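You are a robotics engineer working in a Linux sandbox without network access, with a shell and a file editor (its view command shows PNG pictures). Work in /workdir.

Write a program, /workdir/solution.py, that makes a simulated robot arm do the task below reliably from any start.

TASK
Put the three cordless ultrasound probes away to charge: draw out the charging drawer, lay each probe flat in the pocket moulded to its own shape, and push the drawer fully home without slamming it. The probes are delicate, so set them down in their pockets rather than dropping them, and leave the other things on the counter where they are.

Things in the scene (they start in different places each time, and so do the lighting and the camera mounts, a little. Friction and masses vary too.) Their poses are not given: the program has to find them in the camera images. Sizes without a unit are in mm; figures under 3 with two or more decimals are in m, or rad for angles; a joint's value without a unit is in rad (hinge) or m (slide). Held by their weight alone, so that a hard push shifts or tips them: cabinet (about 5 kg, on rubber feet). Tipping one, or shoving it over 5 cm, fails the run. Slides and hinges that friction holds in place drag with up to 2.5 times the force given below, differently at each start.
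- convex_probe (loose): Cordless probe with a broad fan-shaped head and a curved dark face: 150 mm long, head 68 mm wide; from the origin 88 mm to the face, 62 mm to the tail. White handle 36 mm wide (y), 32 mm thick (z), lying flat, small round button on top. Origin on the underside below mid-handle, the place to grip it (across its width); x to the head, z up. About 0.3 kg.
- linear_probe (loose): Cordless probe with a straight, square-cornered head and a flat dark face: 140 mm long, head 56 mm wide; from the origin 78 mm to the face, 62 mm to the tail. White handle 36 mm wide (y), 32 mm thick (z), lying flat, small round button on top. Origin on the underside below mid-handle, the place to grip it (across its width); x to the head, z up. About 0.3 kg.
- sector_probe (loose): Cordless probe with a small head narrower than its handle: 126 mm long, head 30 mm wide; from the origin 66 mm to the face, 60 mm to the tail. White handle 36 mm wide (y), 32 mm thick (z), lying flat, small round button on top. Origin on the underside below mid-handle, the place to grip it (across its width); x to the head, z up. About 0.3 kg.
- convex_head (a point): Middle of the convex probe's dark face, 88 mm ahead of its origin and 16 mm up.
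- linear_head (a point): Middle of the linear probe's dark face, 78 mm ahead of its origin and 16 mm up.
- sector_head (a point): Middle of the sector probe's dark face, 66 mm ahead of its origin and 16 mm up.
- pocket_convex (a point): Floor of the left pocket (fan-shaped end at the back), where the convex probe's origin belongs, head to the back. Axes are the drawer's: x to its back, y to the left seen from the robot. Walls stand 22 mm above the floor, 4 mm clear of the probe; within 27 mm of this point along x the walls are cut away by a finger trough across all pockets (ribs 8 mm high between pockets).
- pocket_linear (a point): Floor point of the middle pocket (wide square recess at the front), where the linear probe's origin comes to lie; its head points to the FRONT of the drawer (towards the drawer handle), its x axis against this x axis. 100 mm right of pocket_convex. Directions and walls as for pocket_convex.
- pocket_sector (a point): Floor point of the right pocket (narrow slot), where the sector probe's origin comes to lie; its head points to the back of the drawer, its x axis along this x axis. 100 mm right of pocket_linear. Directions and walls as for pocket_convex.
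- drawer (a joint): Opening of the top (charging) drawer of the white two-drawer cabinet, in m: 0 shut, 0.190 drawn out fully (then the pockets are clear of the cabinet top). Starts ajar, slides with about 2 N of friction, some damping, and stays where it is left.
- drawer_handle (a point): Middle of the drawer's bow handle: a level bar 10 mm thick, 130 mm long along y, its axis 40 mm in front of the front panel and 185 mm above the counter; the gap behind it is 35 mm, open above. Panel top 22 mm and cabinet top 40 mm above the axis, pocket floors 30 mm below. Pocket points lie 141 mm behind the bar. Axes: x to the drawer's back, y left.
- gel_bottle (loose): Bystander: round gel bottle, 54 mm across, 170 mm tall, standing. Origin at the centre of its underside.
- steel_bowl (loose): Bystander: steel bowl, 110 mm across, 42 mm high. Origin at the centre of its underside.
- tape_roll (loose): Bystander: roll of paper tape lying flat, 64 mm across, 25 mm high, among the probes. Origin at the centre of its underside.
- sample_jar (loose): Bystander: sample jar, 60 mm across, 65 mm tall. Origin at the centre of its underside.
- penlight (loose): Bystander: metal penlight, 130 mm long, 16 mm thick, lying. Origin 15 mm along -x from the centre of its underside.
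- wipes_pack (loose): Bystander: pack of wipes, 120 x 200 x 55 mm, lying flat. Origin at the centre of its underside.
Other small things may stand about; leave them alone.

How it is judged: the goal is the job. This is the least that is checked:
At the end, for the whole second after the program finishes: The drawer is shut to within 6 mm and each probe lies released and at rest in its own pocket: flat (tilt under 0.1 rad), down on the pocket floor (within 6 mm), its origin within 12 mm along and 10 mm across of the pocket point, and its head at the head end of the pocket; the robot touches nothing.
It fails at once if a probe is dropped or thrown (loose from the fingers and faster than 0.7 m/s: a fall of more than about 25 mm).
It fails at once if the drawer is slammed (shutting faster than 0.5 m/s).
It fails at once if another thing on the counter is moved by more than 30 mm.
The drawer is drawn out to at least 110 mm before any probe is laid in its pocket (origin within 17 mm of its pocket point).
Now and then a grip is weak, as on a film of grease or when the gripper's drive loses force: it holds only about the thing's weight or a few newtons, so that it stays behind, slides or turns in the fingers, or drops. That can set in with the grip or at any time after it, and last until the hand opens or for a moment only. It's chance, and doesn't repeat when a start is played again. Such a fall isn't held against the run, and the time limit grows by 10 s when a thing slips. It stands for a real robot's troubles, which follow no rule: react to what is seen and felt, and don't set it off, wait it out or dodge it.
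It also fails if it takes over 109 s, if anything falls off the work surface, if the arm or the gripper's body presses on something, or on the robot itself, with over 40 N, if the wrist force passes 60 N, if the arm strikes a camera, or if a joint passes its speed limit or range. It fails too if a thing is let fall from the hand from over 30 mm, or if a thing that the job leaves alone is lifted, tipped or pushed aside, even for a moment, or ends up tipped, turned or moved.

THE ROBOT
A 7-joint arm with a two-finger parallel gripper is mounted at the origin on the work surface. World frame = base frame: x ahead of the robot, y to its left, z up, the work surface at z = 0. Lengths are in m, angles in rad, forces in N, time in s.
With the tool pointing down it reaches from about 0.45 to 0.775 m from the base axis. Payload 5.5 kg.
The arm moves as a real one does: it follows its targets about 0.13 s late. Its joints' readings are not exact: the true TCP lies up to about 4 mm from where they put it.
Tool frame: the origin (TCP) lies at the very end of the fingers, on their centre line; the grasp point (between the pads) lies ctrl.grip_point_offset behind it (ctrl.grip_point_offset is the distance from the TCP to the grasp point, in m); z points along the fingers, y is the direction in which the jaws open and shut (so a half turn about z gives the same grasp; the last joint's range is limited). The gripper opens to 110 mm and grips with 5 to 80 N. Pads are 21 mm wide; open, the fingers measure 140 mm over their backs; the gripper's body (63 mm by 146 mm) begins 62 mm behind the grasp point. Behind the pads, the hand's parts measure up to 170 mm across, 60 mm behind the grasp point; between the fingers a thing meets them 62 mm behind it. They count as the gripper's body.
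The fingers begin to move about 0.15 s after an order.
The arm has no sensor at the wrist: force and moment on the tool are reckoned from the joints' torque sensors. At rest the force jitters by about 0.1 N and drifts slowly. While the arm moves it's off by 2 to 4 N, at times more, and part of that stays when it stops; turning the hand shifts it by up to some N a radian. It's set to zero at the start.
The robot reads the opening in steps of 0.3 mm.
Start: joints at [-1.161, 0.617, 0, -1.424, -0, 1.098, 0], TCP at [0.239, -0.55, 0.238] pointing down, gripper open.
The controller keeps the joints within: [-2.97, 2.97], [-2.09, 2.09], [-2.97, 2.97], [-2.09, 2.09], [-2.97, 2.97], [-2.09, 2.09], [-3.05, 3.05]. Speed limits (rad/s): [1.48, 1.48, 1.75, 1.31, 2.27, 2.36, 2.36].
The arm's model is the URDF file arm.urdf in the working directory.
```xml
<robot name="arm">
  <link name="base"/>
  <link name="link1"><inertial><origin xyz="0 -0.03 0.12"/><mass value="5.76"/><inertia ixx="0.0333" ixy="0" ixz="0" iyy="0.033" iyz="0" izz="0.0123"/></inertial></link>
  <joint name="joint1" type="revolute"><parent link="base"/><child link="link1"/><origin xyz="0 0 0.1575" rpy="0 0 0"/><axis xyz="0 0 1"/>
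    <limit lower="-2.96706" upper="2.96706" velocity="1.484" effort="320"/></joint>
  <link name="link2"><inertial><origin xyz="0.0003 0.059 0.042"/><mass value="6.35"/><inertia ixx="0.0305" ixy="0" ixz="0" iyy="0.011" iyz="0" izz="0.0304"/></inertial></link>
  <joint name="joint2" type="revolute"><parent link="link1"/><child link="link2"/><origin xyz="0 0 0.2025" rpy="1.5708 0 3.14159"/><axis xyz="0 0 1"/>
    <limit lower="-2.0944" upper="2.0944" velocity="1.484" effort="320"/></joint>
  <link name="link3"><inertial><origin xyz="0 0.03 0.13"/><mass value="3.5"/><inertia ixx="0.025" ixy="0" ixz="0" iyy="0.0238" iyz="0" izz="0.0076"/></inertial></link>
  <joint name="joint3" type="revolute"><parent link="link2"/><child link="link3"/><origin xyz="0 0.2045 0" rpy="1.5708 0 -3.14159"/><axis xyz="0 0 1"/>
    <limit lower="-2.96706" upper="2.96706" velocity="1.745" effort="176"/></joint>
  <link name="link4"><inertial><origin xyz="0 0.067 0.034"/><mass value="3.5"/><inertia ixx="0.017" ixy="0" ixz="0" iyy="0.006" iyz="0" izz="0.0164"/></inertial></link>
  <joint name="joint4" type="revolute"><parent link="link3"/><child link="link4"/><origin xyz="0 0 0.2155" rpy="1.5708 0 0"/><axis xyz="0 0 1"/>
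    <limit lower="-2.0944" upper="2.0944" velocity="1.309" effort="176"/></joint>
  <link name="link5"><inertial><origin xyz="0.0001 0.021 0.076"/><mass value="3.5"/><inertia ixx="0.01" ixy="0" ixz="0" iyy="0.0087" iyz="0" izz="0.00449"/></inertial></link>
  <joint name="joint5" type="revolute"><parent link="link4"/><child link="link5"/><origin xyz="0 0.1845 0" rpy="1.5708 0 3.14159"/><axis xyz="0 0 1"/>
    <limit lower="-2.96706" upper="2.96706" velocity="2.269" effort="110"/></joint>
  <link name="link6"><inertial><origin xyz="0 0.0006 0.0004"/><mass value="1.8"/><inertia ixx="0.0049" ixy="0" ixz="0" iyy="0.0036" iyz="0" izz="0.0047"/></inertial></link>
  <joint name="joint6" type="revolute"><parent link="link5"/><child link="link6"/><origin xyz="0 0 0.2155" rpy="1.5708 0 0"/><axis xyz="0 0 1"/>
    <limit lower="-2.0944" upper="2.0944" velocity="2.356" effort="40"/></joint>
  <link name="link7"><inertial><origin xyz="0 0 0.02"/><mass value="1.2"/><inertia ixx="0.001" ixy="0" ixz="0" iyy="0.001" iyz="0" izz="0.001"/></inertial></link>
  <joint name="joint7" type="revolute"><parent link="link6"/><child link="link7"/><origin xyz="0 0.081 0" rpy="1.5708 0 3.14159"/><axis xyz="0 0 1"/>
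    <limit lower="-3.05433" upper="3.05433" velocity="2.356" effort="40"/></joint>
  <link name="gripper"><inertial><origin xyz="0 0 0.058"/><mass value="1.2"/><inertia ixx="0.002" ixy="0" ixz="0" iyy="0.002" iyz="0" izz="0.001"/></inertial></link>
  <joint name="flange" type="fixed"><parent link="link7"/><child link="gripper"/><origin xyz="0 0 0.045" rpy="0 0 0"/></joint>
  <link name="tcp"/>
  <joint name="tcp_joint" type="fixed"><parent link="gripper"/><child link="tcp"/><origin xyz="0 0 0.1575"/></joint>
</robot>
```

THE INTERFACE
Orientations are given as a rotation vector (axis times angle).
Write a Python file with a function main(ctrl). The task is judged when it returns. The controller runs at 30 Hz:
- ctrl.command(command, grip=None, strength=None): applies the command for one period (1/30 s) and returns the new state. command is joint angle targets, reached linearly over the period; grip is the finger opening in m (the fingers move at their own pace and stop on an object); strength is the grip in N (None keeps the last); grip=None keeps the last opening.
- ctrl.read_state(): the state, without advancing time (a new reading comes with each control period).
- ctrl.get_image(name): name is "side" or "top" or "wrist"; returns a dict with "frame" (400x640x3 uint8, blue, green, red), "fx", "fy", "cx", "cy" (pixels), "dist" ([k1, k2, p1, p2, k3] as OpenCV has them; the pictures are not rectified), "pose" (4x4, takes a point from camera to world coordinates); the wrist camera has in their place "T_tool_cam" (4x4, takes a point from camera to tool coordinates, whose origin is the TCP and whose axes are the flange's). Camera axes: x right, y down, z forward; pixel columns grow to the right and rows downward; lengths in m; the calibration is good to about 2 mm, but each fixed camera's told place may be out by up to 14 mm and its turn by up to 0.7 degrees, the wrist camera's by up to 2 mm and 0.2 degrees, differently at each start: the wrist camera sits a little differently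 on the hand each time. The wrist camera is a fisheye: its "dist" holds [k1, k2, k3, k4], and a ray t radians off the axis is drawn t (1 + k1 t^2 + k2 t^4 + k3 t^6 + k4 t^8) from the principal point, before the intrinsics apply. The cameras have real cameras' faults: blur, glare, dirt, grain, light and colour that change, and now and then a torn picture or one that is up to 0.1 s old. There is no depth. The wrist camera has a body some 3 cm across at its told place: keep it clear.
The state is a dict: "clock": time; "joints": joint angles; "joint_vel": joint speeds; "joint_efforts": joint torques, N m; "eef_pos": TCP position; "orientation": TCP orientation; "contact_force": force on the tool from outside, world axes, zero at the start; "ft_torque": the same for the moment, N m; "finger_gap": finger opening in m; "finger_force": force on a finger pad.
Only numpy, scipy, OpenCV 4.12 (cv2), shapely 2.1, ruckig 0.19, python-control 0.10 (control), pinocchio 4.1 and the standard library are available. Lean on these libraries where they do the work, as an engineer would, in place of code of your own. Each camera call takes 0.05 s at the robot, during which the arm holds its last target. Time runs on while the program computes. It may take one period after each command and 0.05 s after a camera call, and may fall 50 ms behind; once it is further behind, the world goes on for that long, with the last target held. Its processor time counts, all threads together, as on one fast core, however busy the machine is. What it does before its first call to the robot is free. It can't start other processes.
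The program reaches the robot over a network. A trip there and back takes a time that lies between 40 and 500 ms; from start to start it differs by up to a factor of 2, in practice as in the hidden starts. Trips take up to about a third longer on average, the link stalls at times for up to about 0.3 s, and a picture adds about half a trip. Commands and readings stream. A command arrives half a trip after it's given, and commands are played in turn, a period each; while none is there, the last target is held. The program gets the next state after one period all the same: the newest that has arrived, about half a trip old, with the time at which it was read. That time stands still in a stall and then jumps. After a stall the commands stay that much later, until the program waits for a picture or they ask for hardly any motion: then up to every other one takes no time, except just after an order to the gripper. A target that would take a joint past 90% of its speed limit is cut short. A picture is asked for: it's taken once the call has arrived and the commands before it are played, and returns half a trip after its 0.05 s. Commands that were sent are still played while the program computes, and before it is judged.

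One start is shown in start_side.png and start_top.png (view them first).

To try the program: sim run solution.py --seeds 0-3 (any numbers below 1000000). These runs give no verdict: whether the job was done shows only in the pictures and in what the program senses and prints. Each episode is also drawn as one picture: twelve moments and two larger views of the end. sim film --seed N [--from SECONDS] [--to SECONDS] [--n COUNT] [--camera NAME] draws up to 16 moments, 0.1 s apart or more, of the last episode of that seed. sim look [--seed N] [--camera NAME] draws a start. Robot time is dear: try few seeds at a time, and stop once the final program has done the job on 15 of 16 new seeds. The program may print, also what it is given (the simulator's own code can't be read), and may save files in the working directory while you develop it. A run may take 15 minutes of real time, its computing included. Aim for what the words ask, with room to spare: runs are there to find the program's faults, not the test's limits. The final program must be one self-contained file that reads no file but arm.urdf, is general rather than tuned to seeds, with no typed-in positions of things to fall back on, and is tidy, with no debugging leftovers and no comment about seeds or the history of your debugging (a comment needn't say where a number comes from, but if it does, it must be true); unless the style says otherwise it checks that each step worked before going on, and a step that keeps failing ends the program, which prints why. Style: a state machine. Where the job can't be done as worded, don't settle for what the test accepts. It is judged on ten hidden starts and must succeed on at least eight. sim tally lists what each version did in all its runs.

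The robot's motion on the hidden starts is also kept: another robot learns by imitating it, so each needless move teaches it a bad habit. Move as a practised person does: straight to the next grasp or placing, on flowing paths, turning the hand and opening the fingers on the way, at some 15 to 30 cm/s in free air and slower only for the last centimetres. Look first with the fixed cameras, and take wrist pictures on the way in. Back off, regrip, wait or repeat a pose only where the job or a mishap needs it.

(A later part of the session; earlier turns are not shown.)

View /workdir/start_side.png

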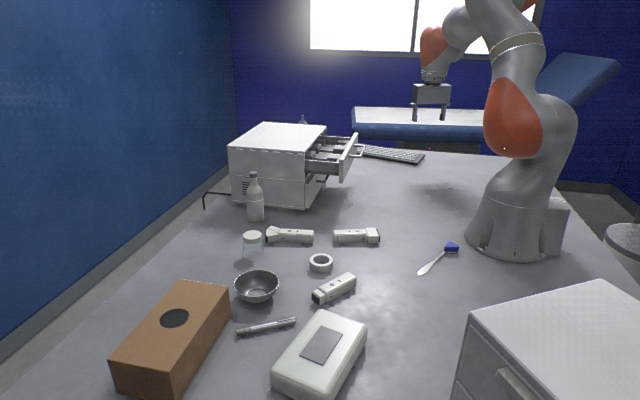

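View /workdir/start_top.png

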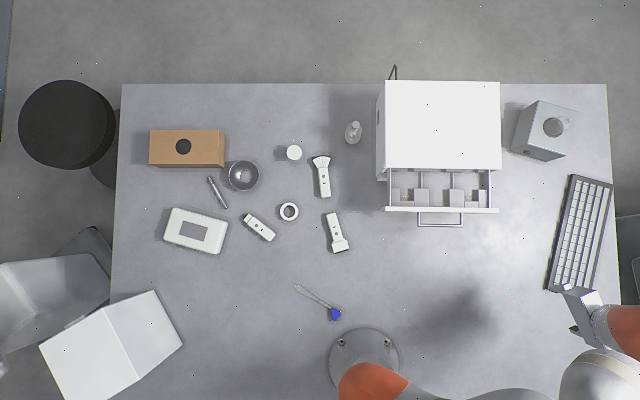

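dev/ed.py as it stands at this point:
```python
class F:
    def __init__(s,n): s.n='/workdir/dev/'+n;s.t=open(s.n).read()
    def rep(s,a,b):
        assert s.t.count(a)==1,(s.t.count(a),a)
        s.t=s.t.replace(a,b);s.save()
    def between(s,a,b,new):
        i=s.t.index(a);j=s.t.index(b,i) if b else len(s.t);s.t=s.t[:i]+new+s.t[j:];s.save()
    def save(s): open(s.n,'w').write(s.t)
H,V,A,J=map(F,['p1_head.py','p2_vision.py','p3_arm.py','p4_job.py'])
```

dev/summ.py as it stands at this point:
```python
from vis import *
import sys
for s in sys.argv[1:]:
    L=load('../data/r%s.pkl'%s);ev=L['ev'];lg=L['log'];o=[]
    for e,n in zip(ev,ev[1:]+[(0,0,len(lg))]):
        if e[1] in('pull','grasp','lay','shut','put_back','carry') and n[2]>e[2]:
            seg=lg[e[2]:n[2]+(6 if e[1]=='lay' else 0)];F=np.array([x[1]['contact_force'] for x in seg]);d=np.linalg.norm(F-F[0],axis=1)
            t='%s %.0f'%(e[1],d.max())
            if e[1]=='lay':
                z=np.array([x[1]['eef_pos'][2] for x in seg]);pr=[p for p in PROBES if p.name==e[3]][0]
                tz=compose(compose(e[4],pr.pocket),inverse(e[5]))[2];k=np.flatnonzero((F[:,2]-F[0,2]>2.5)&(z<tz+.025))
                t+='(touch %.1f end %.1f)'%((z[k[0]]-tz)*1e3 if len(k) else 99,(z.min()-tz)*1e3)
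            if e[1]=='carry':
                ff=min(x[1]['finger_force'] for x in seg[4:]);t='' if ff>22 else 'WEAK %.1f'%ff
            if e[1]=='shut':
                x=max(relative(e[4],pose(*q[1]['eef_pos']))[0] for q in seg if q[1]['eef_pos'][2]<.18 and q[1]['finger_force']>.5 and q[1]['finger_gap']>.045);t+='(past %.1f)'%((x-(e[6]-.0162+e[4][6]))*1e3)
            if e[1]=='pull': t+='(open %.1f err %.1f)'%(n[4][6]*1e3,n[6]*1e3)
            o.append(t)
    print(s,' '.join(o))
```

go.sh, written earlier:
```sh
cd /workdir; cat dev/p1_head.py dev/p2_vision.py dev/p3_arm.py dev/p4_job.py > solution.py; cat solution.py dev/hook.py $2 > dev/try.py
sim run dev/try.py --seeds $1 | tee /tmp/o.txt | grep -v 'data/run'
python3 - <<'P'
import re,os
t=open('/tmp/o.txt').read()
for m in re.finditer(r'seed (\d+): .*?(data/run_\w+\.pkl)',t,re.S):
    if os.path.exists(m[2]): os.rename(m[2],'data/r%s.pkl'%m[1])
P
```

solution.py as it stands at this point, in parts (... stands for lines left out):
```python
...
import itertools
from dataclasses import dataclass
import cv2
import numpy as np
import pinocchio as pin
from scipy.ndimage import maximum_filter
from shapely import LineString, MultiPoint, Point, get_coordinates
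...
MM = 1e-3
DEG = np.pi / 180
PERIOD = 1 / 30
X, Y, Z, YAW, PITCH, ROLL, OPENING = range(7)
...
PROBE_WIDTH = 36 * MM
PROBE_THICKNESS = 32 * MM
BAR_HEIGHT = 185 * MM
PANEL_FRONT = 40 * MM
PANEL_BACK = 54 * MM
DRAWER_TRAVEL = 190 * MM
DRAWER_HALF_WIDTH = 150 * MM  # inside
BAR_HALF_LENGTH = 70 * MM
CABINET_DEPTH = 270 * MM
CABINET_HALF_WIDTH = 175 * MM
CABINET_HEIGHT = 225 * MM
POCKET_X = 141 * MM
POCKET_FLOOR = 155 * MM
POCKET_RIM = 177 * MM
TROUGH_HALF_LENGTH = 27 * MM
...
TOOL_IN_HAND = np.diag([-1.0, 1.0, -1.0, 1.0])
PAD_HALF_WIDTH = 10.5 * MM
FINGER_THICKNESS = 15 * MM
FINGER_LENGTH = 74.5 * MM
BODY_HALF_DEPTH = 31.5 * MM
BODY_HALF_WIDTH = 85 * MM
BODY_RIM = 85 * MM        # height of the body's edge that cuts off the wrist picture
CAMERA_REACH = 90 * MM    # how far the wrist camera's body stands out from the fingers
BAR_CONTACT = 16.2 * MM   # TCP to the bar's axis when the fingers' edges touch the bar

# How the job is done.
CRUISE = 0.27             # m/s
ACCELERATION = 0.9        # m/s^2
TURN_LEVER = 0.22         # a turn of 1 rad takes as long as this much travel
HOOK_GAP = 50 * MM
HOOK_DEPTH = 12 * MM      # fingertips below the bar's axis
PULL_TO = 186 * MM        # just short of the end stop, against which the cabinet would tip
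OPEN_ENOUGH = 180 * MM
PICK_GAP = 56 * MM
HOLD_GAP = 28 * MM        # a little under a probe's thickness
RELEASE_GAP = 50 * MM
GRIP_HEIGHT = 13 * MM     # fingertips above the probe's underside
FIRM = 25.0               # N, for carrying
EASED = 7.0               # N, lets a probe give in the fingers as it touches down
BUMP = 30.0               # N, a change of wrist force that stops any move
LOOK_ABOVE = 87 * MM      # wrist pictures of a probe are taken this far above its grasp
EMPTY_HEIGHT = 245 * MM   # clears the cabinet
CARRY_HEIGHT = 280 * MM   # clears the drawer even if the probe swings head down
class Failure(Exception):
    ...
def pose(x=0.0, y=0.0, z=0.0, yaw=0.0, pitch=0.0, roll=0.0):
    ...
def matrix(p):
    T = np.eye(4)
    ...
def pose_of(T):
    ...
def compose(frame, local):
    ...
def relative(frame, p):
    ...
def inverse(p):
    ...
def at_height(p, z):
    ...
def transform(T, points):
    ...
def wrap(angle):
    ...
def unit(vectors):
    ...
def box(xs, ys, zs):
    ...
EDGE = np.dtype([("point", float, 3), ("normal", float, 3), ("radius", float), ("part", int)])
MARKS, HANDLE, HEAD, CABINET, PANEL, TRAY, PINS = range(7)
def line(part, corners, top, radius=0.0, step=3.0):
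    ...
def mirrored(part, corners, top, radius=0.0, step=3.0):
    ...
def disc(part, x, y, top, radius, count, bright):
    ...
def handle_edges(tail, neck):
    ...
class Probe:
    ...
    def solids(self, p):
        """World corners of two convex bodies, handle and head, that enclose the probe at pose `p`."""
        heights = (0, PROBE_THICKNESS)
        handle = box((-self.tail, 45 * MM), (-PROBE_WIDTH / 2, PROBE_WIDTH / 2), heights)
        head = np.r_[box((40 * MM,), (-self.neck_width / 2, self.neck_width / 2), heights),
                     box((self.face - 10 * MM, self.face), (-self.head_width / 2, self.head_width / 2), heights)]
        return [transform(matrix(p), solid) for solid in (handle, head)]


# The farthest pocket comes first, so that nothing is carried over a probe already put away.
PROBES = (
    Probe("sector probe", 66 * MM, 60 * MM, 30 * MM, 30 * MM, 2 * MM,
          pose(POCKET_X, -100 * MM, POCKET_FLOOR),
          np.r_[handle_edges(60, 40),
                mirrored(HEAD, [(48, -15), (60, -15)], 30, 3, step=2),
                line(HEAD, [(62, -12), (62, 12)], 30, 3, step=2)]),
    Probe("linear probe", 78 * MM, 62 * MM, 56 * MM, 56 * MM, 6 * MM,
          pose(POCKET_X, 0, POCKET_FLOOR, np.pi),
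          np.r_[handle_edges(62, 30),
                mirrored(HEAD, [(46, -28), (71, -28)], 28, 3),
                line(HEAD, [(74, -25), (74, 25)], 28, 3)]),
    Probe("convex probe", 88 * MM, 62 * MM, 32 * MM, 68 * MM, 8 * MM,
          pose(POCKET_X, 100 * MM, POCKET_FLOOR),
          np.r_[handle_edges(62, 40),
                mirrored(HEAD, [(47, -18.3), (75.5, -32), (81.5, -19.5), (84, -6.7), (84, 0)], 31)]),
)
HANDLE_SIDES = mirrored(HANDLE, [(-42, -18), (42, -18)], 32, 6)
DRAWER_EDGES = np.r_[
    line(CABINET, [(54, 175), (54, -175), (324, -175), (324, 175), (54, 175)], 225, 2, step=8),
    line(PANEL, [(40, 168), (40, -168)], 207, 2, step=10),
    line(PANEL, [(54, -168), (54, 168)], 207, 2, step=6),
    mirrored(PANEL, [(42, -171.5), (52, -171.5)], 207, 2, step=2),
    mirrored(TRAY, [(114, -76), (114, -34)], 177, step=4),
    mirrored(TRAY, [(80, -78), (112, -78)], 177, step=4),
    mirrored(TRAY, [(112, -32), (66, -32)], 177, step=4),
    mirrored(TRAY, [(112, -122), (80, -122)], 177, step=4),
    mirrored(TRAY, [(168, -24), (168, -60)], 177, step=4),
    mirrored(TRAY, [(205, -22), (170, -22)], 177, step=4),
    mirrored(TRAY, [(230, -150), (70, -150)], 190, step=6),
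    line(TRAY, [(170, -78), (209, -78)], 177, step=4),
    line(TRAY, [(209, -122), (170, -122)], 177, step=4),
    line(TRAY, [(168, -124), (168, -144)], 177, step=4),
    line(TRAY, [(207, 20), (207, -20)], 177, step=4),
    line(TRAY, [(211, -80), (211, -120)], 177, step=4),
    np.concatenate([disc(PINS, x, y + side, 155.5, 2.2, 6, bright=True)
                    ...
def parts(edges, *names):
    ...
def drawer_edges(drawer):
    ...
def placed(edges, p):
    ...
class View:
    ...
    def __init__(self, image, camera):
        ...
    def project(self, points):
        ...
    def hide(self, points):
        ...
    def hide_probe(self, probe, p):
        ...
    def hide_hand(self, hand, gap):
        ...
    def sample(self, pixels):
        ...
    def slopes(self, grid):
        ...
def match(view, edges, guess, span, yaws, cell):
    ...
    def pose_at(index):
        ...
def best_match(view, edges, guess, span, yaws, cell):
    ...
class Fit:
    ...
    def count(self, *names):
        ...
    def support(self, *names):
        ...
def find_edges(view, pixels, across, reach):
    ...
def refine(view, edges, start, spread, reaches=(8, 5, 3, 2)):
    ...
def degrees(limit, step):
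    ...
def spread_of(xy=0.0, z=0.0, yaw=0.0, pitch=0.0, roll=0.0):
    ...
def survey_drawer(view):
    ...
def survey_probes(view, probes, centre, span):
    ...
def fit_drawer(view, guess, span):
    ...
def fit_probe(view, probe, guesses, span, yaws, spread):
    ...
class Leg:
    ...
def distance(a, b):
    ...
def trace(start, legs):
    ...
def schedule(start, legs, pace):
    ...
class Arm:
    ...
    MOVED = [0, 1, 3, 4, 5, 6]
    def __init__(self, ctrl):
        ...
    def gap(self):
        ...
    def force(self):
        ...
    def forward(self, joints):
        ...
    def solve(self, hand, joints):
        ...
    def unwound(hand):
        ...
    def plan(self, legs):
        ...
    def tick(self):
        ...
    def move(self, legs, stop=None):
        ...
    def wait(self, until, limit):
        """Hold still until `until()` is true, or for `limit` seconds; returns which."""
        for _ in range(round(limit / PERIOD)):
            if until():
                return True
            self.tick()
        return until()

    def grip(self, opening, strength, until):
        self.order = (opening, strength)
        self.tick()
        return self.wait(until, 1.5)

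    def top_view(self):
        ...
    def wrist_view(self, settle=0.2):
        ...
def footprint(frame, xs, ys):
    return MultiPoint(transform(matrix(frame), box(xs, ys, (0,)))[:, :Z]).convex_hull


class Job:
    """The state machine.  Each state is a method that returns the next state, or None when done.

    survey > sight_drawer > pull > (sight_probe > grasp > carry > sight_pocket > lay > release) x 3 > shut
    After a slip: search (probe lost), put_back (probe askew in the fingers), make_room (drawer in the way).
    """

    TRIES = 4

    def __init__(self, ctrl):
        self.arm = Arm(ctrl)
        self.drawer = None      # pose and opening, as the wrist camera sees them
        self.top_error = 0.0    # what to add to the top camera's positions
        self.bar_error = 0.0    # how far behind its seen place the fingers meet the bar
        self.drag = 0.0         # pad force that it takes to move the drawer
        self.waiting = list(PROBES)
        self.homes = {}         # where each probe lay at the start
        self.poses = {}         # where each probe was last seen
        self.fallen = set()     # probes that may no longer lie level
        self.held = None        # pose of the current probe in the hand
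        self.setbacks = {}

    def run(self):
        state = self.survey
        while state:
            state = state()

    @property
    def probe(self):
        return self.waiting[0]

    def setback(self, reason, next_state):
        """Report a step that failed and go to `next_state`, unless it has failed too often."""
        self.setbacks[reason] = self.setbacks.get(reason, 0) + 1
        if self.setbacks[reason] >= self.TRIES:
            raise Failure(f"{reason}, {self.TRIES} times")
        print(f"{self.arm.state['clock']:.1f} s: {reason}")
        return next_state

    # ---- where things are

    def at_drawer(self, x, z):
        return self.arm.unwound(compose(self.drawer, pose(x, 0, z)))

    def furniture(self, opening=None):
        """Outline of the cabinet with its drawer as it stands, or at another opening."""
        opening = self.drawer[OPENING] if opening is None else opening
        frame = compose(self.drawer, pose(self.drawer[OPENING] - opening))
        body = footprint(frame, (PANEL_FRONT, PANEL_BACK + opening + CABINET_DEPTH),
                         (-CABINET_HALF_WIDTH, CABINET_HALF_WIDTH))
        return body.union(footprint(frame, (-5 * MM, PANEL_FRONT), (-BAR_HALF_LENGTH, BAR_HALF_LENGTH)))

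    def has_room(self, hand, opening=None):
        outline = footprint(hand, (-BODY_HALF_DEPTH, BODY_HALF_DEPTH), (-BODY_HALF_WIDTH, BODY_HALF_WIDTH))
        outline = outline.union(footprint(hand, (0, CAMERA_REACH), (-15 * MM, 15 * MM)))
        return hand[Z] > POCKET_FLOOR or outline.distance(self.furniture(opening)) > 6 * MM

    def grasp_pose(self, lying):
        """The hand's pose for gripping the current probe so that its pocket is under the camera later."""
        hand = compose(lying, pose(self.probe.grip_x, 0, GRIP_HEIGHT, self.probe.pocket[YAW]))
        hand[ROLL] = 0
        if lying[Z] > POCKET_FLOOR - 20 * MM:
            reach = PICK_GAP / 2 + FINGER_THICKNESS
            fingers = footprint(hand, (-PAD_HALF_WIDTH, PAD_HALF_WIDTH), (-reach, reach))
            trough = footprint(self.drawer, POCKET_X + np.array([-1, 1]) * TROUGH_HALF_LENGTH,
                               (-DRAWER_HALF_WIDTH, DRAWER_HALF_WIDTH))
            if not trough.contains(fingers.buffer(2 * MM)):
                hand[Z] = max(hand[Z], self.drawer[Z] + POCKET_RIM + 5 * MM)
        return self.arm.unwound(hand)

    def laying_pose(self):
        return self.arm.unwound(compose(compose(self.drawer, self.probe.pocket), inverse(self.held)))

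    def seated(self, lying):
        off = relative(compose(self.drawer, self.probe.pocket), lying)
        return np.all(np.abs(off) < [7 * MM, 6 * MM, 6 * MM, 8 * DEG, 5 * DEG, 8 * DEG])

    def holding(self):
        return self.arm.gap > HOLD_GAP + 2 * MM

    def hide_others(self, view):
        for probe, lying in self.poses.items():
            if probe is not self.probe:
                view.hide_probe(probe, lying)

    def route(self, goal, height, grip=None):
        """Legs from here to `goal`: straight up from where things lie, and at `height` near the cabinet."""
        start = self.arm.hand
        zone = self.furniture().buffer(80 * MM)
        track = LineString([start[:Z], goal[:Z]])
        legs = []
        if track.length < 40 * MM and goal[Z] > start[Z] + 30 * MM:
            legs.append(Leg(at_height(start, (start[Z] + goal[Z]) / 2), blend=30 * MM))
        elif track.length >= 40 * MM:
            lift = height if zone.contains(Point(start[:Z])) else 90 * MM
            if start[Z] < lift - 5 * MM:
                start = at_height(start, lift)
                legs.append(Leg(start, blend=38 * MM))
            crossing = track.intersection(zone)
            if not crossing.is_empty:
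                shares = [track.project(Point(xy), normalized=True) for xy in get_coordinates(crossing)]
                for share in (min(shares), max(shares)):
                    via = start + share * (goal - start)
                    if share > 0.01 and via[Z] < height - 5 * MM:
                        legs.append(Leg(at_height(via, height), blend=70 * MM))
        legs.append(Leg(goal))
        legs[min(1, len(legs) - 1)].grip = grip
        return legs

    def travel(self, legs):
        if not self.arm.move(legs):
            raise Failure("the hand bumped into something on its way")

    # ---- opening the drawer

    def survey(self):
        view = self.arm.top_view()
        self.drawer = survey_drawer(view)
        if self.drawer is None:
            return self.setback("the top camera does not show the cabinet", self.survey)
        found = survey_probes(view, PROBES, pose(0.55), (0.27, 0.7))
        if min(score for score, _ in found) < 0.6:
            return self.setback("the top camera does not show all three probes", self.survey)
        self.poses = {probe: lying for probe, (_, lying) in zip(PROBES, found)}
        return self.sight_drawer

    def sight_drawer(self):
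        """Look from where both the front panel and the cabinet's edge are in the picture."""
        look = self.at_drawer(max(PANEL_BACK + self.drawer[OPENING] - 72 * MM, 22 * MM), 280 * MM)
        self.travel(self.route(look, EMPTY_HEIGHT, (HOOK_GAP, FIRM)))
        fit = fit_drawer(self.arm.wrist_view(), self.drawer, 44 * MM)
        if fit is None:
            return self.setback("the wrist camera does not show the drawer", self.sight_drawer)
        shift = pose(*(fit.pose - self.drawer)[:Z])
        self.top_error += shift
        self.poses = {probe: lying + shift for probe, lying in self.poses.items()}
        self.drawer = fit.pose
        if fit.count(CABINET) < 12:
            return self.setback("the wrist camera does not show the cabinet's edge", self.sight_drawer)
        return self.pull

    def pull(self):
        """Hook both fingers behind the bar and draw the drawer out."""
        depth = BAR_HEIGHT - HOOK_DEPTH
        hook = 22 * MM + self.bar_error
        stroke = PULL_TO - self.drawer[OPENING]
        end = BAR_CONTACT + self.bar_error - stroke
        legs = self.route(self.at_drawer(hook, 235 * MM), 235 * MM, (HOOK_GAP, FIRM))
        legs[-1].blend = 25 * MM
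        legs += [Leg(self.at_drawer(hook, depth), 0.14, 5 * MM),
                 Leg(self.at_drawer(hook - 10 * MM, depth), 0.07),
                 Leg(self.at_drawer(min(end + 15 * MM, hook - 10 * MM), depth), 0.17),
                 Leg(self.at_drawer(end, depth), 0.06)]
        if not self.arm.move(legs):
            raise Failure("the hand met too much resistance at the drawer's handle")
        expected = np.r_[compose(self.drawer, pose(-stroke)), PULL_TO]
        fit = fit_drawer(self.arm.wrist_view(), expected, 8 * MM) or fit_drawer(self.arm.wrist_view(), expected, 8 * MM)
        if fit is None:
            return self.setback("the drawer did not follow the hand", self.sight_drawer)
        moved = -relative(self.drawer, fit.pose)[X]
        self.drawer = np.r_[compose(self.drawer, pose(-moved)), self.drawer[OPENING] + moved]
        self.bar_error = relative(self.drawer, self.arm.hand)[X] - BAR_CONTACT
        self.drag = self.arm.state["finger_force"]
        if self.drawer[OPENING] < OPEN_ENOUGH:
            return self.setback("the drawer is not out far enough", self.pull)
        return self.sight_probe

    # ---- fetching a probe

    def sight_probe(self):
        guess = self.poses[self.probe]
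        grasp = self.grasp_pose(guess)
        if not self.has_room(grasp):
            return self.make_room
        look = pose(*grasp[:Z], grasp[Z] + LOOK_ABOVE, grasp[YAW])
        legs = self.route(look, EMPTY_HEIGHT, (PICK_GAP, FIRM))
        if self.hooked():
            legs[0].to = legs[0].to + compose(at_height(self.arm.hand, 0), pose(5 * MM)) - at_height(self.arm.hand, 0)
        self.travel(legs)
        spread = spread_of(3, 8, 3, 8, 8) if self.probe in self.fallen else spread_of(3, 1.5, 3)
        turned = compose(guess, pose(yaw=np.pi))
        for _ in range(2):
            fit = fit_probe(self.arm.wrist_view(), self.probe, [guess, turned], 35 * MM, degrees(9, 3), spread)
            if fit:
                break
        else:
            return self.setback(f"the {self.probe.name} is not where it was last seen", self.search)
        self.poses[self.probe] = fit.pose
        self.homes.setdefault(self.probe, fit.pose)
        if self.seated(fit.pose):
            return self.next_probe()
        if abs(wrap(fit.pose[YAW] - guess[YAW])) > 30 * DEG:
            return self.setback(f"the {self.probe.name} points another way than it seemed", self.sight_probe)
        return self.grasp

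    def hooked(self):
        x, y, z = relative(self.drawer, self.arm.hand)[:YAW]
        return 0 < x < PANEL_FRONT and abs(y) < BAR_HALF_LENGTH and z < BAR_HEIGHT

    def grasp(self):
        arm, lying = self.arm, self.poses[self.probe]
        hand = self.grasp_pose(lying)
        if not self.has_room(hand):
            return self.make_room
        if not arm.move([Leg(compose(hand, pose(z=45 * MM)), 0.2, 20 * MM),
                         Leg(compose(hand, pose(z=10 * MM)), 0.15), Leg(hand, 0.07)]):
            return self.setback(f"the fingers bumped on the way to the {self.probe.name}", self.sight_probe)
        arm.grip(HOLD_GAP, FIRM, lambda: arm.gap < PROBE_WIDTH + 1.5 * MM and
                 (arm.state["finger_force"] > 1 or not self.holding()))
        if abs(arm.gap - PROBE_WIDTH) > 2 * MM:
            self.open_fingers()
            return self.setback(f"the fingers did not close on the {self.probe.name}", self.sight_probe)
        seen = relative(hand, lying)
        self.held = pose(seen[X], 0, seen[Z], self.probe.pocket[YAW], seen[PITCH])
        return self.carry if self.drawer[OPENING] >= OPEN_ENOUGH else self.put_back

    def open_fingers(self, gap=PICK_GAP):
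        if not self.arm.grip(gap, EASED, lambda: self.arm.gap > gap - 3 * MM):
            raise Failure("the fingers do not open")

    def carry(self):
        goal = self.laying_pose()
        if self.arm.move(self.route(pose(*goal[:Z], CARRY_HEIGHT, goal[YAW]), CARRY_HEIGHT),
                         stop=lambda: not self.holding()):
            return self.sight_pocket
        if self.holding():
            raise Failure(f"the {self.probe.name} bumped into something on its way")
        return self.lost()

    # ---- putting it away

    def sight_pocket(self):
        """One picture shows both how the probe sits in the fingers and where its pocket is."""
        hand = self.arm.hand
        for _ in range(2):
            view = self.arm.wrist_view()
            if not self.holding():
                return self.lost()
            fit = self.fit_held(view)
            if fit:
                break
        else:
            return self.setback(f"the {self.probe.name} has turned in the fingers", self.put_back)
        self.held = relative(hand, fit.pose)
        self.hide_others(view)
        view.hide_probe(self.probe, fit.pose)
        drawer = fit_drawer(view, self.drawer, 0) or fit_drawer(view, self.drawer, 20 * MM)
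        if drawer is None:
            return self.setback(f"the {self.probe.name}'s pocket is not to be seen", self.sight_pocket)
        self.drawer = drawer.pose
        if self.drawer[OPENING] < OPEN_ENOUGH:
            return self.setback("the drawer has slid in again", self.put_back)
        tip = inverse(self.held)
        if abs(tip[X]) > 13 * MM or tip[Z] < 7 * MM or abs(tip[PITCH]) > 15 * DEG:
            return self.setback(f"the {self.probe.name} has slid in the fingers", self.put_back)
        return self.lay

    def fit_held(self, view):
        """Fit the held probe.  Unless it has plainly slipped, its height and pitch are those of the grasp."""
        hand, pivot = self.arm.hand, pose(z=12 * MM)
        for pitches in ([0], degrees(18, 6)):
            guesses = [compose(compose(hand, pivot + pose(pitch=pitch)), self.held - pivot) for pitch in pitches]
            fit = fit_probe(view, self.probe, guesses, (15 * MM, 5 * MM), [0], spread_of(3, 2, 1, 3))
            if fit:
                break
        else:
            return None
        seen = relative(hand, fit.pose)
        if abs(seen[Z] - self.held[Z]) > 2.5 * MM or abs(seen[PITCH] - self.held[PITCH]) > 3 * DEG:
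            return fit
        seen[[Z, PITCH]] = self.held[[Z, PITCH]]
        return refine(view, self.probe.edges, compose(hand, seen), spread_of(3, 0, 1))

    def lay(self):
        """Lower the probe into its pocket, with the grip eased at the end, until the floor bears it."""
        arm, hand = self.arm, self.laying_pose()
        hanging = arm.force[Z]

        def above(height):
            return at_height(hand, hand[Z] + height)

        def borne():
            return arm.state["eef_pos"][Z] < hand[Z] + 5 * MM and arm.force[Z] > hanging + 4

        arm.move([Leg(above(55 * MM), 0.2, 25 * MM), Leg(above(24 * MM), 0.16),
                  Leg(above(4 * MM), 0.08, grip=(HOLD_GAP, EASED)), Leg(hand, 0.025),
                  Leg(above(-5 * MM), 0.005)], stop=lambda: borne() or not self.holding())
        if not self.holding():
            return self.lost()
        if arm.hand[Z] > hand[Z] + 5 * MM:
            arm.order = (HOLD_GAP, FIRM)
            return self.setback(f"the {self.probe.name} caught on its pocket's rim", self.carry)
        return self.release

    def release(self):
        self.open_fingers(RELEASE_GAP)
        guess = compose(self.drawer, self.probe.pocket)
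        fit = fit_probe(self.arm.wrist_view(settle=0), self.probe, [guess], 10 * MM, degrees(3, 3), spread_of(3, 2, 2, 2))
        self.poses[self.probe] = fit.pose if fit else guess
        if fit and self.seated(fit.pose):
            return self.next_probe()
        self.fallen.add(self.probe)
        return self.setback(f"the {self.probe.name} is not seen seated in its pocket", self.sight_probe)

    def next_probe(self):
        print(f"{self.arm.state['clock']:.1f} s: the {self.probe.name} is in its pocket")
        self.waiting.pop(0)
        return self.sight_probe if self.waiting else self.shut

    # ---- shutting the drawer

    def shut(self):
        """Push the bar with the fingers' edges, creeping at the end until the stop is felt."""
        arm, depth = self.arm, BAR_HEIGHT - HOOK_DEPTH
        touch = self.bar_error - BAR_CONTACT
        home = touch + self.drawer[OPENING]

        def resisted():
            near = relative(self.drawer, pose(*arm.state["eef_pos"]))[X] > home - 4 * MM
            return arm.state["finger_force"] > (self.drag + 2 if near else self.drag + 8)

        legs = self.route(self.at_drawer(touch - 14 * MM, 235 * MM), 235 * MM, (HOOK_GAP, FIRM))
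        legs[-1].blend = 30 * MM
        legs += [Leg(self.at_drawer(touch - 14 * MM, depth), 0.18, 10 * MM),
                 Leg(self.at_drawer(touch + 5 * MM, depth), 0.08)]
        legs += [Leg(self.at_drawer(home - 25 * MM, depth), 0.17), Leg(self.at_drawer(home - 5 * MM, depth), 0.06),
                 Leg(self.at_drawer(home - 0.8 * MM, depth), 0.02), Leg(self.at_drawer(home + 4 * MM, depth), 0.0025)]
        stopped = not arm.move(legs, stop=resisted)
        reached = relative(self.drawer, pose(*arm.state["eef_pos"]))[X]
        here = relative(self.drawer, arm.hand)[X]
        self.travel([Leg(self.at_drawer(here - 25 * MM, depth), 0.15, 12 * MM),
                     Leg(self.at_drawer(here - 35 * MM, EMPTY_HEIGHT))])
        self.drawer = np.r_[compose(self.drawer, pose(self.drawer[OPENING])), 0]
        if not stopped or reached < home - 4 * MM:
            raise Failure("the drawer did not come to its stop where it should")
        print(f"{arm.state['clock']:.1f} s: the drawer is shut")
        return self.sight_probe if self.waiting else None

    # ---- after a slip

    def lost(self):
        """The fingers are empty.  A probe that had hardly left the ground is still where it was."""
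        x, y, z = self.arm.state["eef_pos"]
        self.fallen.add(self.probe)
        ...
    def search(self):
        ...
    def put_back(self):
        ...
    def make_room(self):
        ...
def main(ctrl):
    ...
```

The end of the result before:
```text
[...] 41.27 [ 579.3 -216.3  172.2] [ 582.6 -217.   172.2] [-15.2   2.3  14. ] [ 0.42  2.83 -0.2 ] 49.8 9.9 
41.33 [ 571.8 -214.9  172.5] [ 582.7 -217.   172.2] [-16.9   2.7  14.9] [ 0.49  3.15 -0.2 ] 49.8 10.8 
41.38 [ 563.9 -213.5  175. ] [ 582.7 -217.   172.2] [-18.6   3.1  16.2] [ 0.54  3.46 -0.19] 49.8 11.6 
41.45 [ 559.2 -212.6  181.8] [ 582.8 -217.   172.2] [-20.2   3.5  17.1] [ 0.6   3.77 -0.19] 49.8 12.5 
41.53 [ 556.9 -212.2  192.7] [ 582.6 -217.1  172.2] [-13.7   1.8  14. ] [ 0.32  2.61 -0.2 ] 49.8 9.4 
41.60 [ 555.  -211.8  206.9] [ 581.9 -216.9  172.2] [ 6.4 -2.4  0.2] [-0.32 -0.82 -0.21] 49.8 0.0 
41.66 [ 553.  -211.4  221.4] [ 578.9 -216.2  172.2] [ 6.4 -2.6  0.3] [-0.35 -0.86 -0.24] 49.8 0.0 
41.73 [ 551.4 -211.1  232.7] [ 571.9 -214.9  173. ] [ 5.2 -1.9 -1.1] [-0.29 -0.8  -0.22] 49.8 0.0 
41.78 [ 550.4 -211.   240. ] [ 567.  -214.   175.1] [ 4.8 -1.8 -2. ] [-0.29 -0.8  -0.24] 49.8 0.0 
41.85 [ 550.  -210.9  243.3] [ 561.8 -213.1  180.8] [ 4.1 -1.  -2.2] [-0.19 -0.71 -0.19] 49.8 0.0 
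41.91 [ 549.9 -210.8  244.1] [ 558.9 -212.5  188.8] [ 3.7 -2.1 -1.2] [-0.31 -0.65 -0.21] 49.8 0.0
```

```bash
cd /workdir/dev; python3 - <<'E'
from ed import *
H.rep("PULL_TO = 186","PULL_TO = 185")
V.rep("(81.5, -19.5), (84, -6.7), (84, 0)","(81.4, -19.5), (84.4, -6.7), (84.4, 0)")
A.rep("    def grip(self",'''    def press(self, step, felt, tries):
        """Go on by tiny steps until `felt()`.  The arm is too stiff, and its readings too late, to creep."""
        def answered():
            return felt() or np.linalg.norm(self.state["eef_pos"] - self.hand[:YAW]) < 0.2 * MM

        for _ in range(tries):
            self.wait(answered, 1.0)
            if felt():
                return True
            self.move([Leg(self.hand + step, 0.01)])
        self.wait(answered, 1.0)
        return felt()

    def grip(self''')
J.rep('''        legs = self.route(look, EMPTY_HEIGHT, (PICK_GAP, FIRM))
        if self.hooked():
            legs[0].to = legs[0].to + compose(at_height(self.arm.hand, 0), pose(5 * MM)) - at_height(self.arm.hand, 0)
        self.travel(legs)
''','''        self.travel(self.route(look, EMPTY_HEIGHT, (PICK_GAP, FIRM)))
''')
J.between("    def hooked(self)","    def grasp(self)","")
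J.rep("    def hide_others",'''    def hooked(self):
        x, y, z = relative(self.drawer, self.arm.hand)[:YAW]
        return 0 < x < PANEL_FRONT and abs(y) < BAR_HALF_LENGTH and z < BAR_HEIGHT

    def hide_others''')
J.rep("        start = self.arm.hand\n","        start = compose(self.arm.hand, pose(5 * MM)) if self.hooked() else self.arm.hand\n")
J.between("        def borne():","    def release(",'''        def dropped():
            return not self.holding()

        def borne():
            return dropped() or arm.force[Z] > hanging + 3

        down = arm.move([Leg(above(55 * MM), 0.2, 25 * MM), Leg(above(24 * MM), 0.16),
                         Leg(above(4 * MM), 0.08, grip=(HOLD_GAP, EASED)), Leg(above(-1 * MM), 0.02)], stop=dropped)
        if down:
            arm.wait(lambda: dropped() or arm.state["eef_pos"][Z] < hand[Z] + 1 * MM, 1.0)
            down = arm.press(pose(z=-1.2 * MM), borne, 4)
        if dropped():
            return self.lost()
        if not down:
            arm.order = (HOLD_GAP, FIRM)
            return self.setback(f"the {self.probe.name} did not come down on its pocket's floor", self.carry)
        return self.release

''')
J.between('        """Push the bar','    # ---- after a slip','''        """Push the bar with the fingers' edges until the drawer's stop is felt where it should be."""
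        arm, depth = self.arm, BAR_HEIGHT - HOOK_DEPTH
        touch = self.bar_error - BAR_CONTACT
        home = touch + self.drawer[OPENING]

        def jammed():
            return arm.state["finger_force"] > self.drag + 9

        def at_stop():
            reached = relative(self.drawer, pose(*arm.state["eef_pos"]))[X]
            return reached > home - 2.5 * MM and arm.state["finger_force"] > self.drag + 1.5

        legs = self.route(self.at_drawer(touch - 14 * MM, 235 * MM), 235 * MM, (HOOK_GAP, FIRM))
        legs[-1].blend = 30 * MM
        legs += [Leg(self.at_drawer(touch - 14 * MM, depth), 0.18, 10 * MM),
                 Leg(self.at_drawer(touch + 5 * MM, depth), 0.08),
                 Leg(self.at_drawer(home - 20 * MM, depth), 0.17),
                 Leg(self.at_drawer(home - 4 * MM, depth), 0.06),
                 Leg(self.at_drawer(home + 0.4 * MM, depth), 0.015)]
        nudge = self.at_drawer(0.6 * MM, 0) - self.at_drawer(0, 0)
        is_shut = arm.move(legs, stop=jammed) and arm.press(nudge, at_stop, 6)
        self.travel([Leg(compose(arm.hand, pose(-35 * MM, 0, 10 * MM)), 0.15)])
        if not is_shut:
            raise Failure("the drawer did not come to its stop where it should")
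        self.drawer = np.r_[compose(self.drawer, pose(self.drawer[OPENING])), 0]
        print(f"{arm.state['clock']:.1f} s: the drawer is shut")
        return self.sight_probe if self.waiting else None

''')
E
bash go.sh 0,2,3,5,6,9 | grep -v drawn; python3 summ.py 0 2 3 5 6 9
```

```text
seed 0: ran (44.0 s, 0.5 s of it while the program computed)
  peaks (forces smoothed over 0.04 s; joint_speed as a share of its limit): {'wrist_N': 14.3, 'joint_speed': 0.59}
  printed:
    17.3 s: the sector probe is in its pocket
    27.7 s: the linear probe is in its pocket
    37.2 s: the convex probe is in its pocket
    42.4 s: the drawer is shut
seed 2: ran (51.96 s, 0.5 s of it while the program computed)
  peaks (forces smoothed over 0.04 s; joint_speed as a share of its limit): {'wrist_N': 13.37, 'joint_speed': 0.52}
  printed:
    11.3 s: the sector probe slipped out of the fingers
    19.8 s: the sector probe is in its pocket
    25.9 s: the linear probe slipped out of the fingers
    35.8 s: the linear probe is in its pocket
    45.9 s: the convex probe is in its pocket
    50.5 s: the drawer is shut
seed 3: ran (46.87 s, 0.5 s of it while the program computed)
  peaks (forces smoothed over 0.04 s; joint_speed as a share of its limit): {'wrist_N': 14.32, 'joint_speed': 0.46}
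  printed:
    10.7 s: the sector probe slipped out of the fingers
    19.4 s: the sector probe is in its pocket
    30.7 s: the linear probe is in its pocket
    39.9 s: the convex probe is in its pocket
    45.3 s: the drawer is shut
seed 5: ran (43.81 s, 0.49 s of it while the program computed)
  peaks (forces smoothed over 0.04 s; joint_speed as a share of its limit): {'wrist_N': 14.84, 'joint_speed': 0.52}
  printed:
    16.8 s: the sector probe is in its pocket
    26.6 s: the linear probe is in its pocket
    38.0 s: the convex probe is in its pocket
    42.3 s: the drawer is shut
seed 6: ran (48.63 s, 0.5 s of it while the program computed)
  peaks (forces smoothed over 0.04 s; joint_speed as a share of its limit): {'wrist_N': 16.79, 'joint_speed': 0.64}
  printed:
    11.2 s: the sector probe slipped out of the fingers
    20.1 s: the sector probe is in its pocket
    31.6 s: the linear probe is in its pocket
    42.8 s: the convex probe is in its pocket
    47.0 s: the drawer is shut
seed 9: ran (43.1 s, 0.51 s of it while the program computed)
  peaks (forces smoothed over 0.04 s; joint_speed as a share of its limit): {'wrist_N': 15.39, 'joint_speed': 0.57}
  printed:
    17.8 s: the sector probe is in its pocket
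    28.3 s: the linear probe is in its pocket
    37.4 s: the convex probe is in its pocket
    41.6 s: the drawer is shut
6 run
0 pull 8(open 186.1 err 1.1) grasp 4  lay 17(touch -0.2 end -0.5) grasp 4  lay 17(touch 0.0 end -0.5) grasp 6  lay 15(touch 0.4 end -0.4) shut 15(past 0.3)
2 pull 9(open 186.5 err 1.5) grasp 4 WEAK 0.0 grasp 2  lay 15(touch 0.1 end -0.6) grasp 3 WEAK 0.0 grasp 4  lay 7(touch -2.8 end -3.3) grasp 3  lay 15(touch -1.5 end -1.8) shut 17(past 0.1)
3 pull 11(open 184.9 err -0.1) grasp 5 WEAK 0.0 grasp 4  lay 12(touch -1.8 end -1.9) grasp 3  lay 19(touch 1.7 end -0.5) grasp 3  lay 5(touch -0.8 end -1.0) shut 14(past 0.4)
5 pull 11(open 183.7 err -1.3) grasp 3  lay 18(touch -1.4 end -1.7) grasp 5  lay 13(touch -0.5 end -0.7) grasp 3  lay 15(touch -1.0 end -1.4) shut 22(past 0.0)
6 pull 7(open 185.4 err 0.4) grasp 9 WEAK 0.0 grasp 4  lay 19(touch 0.8 end -0.5) grasp 3  lay 19(touch -2.4 end -2.8) grasp 3  lay 12(touch -0.3 end -0.8) shut 14(past -0.2)
9 pull 12(open 185.1 err 0.1) grasp 2  lay 15(touch -1.2 end -1.7) grasp 4  lay 22(touch -1.0 end -1.5) grasp 3  lay 10(touch -0.8 end -0.9) shut 13(past -0.3)
```

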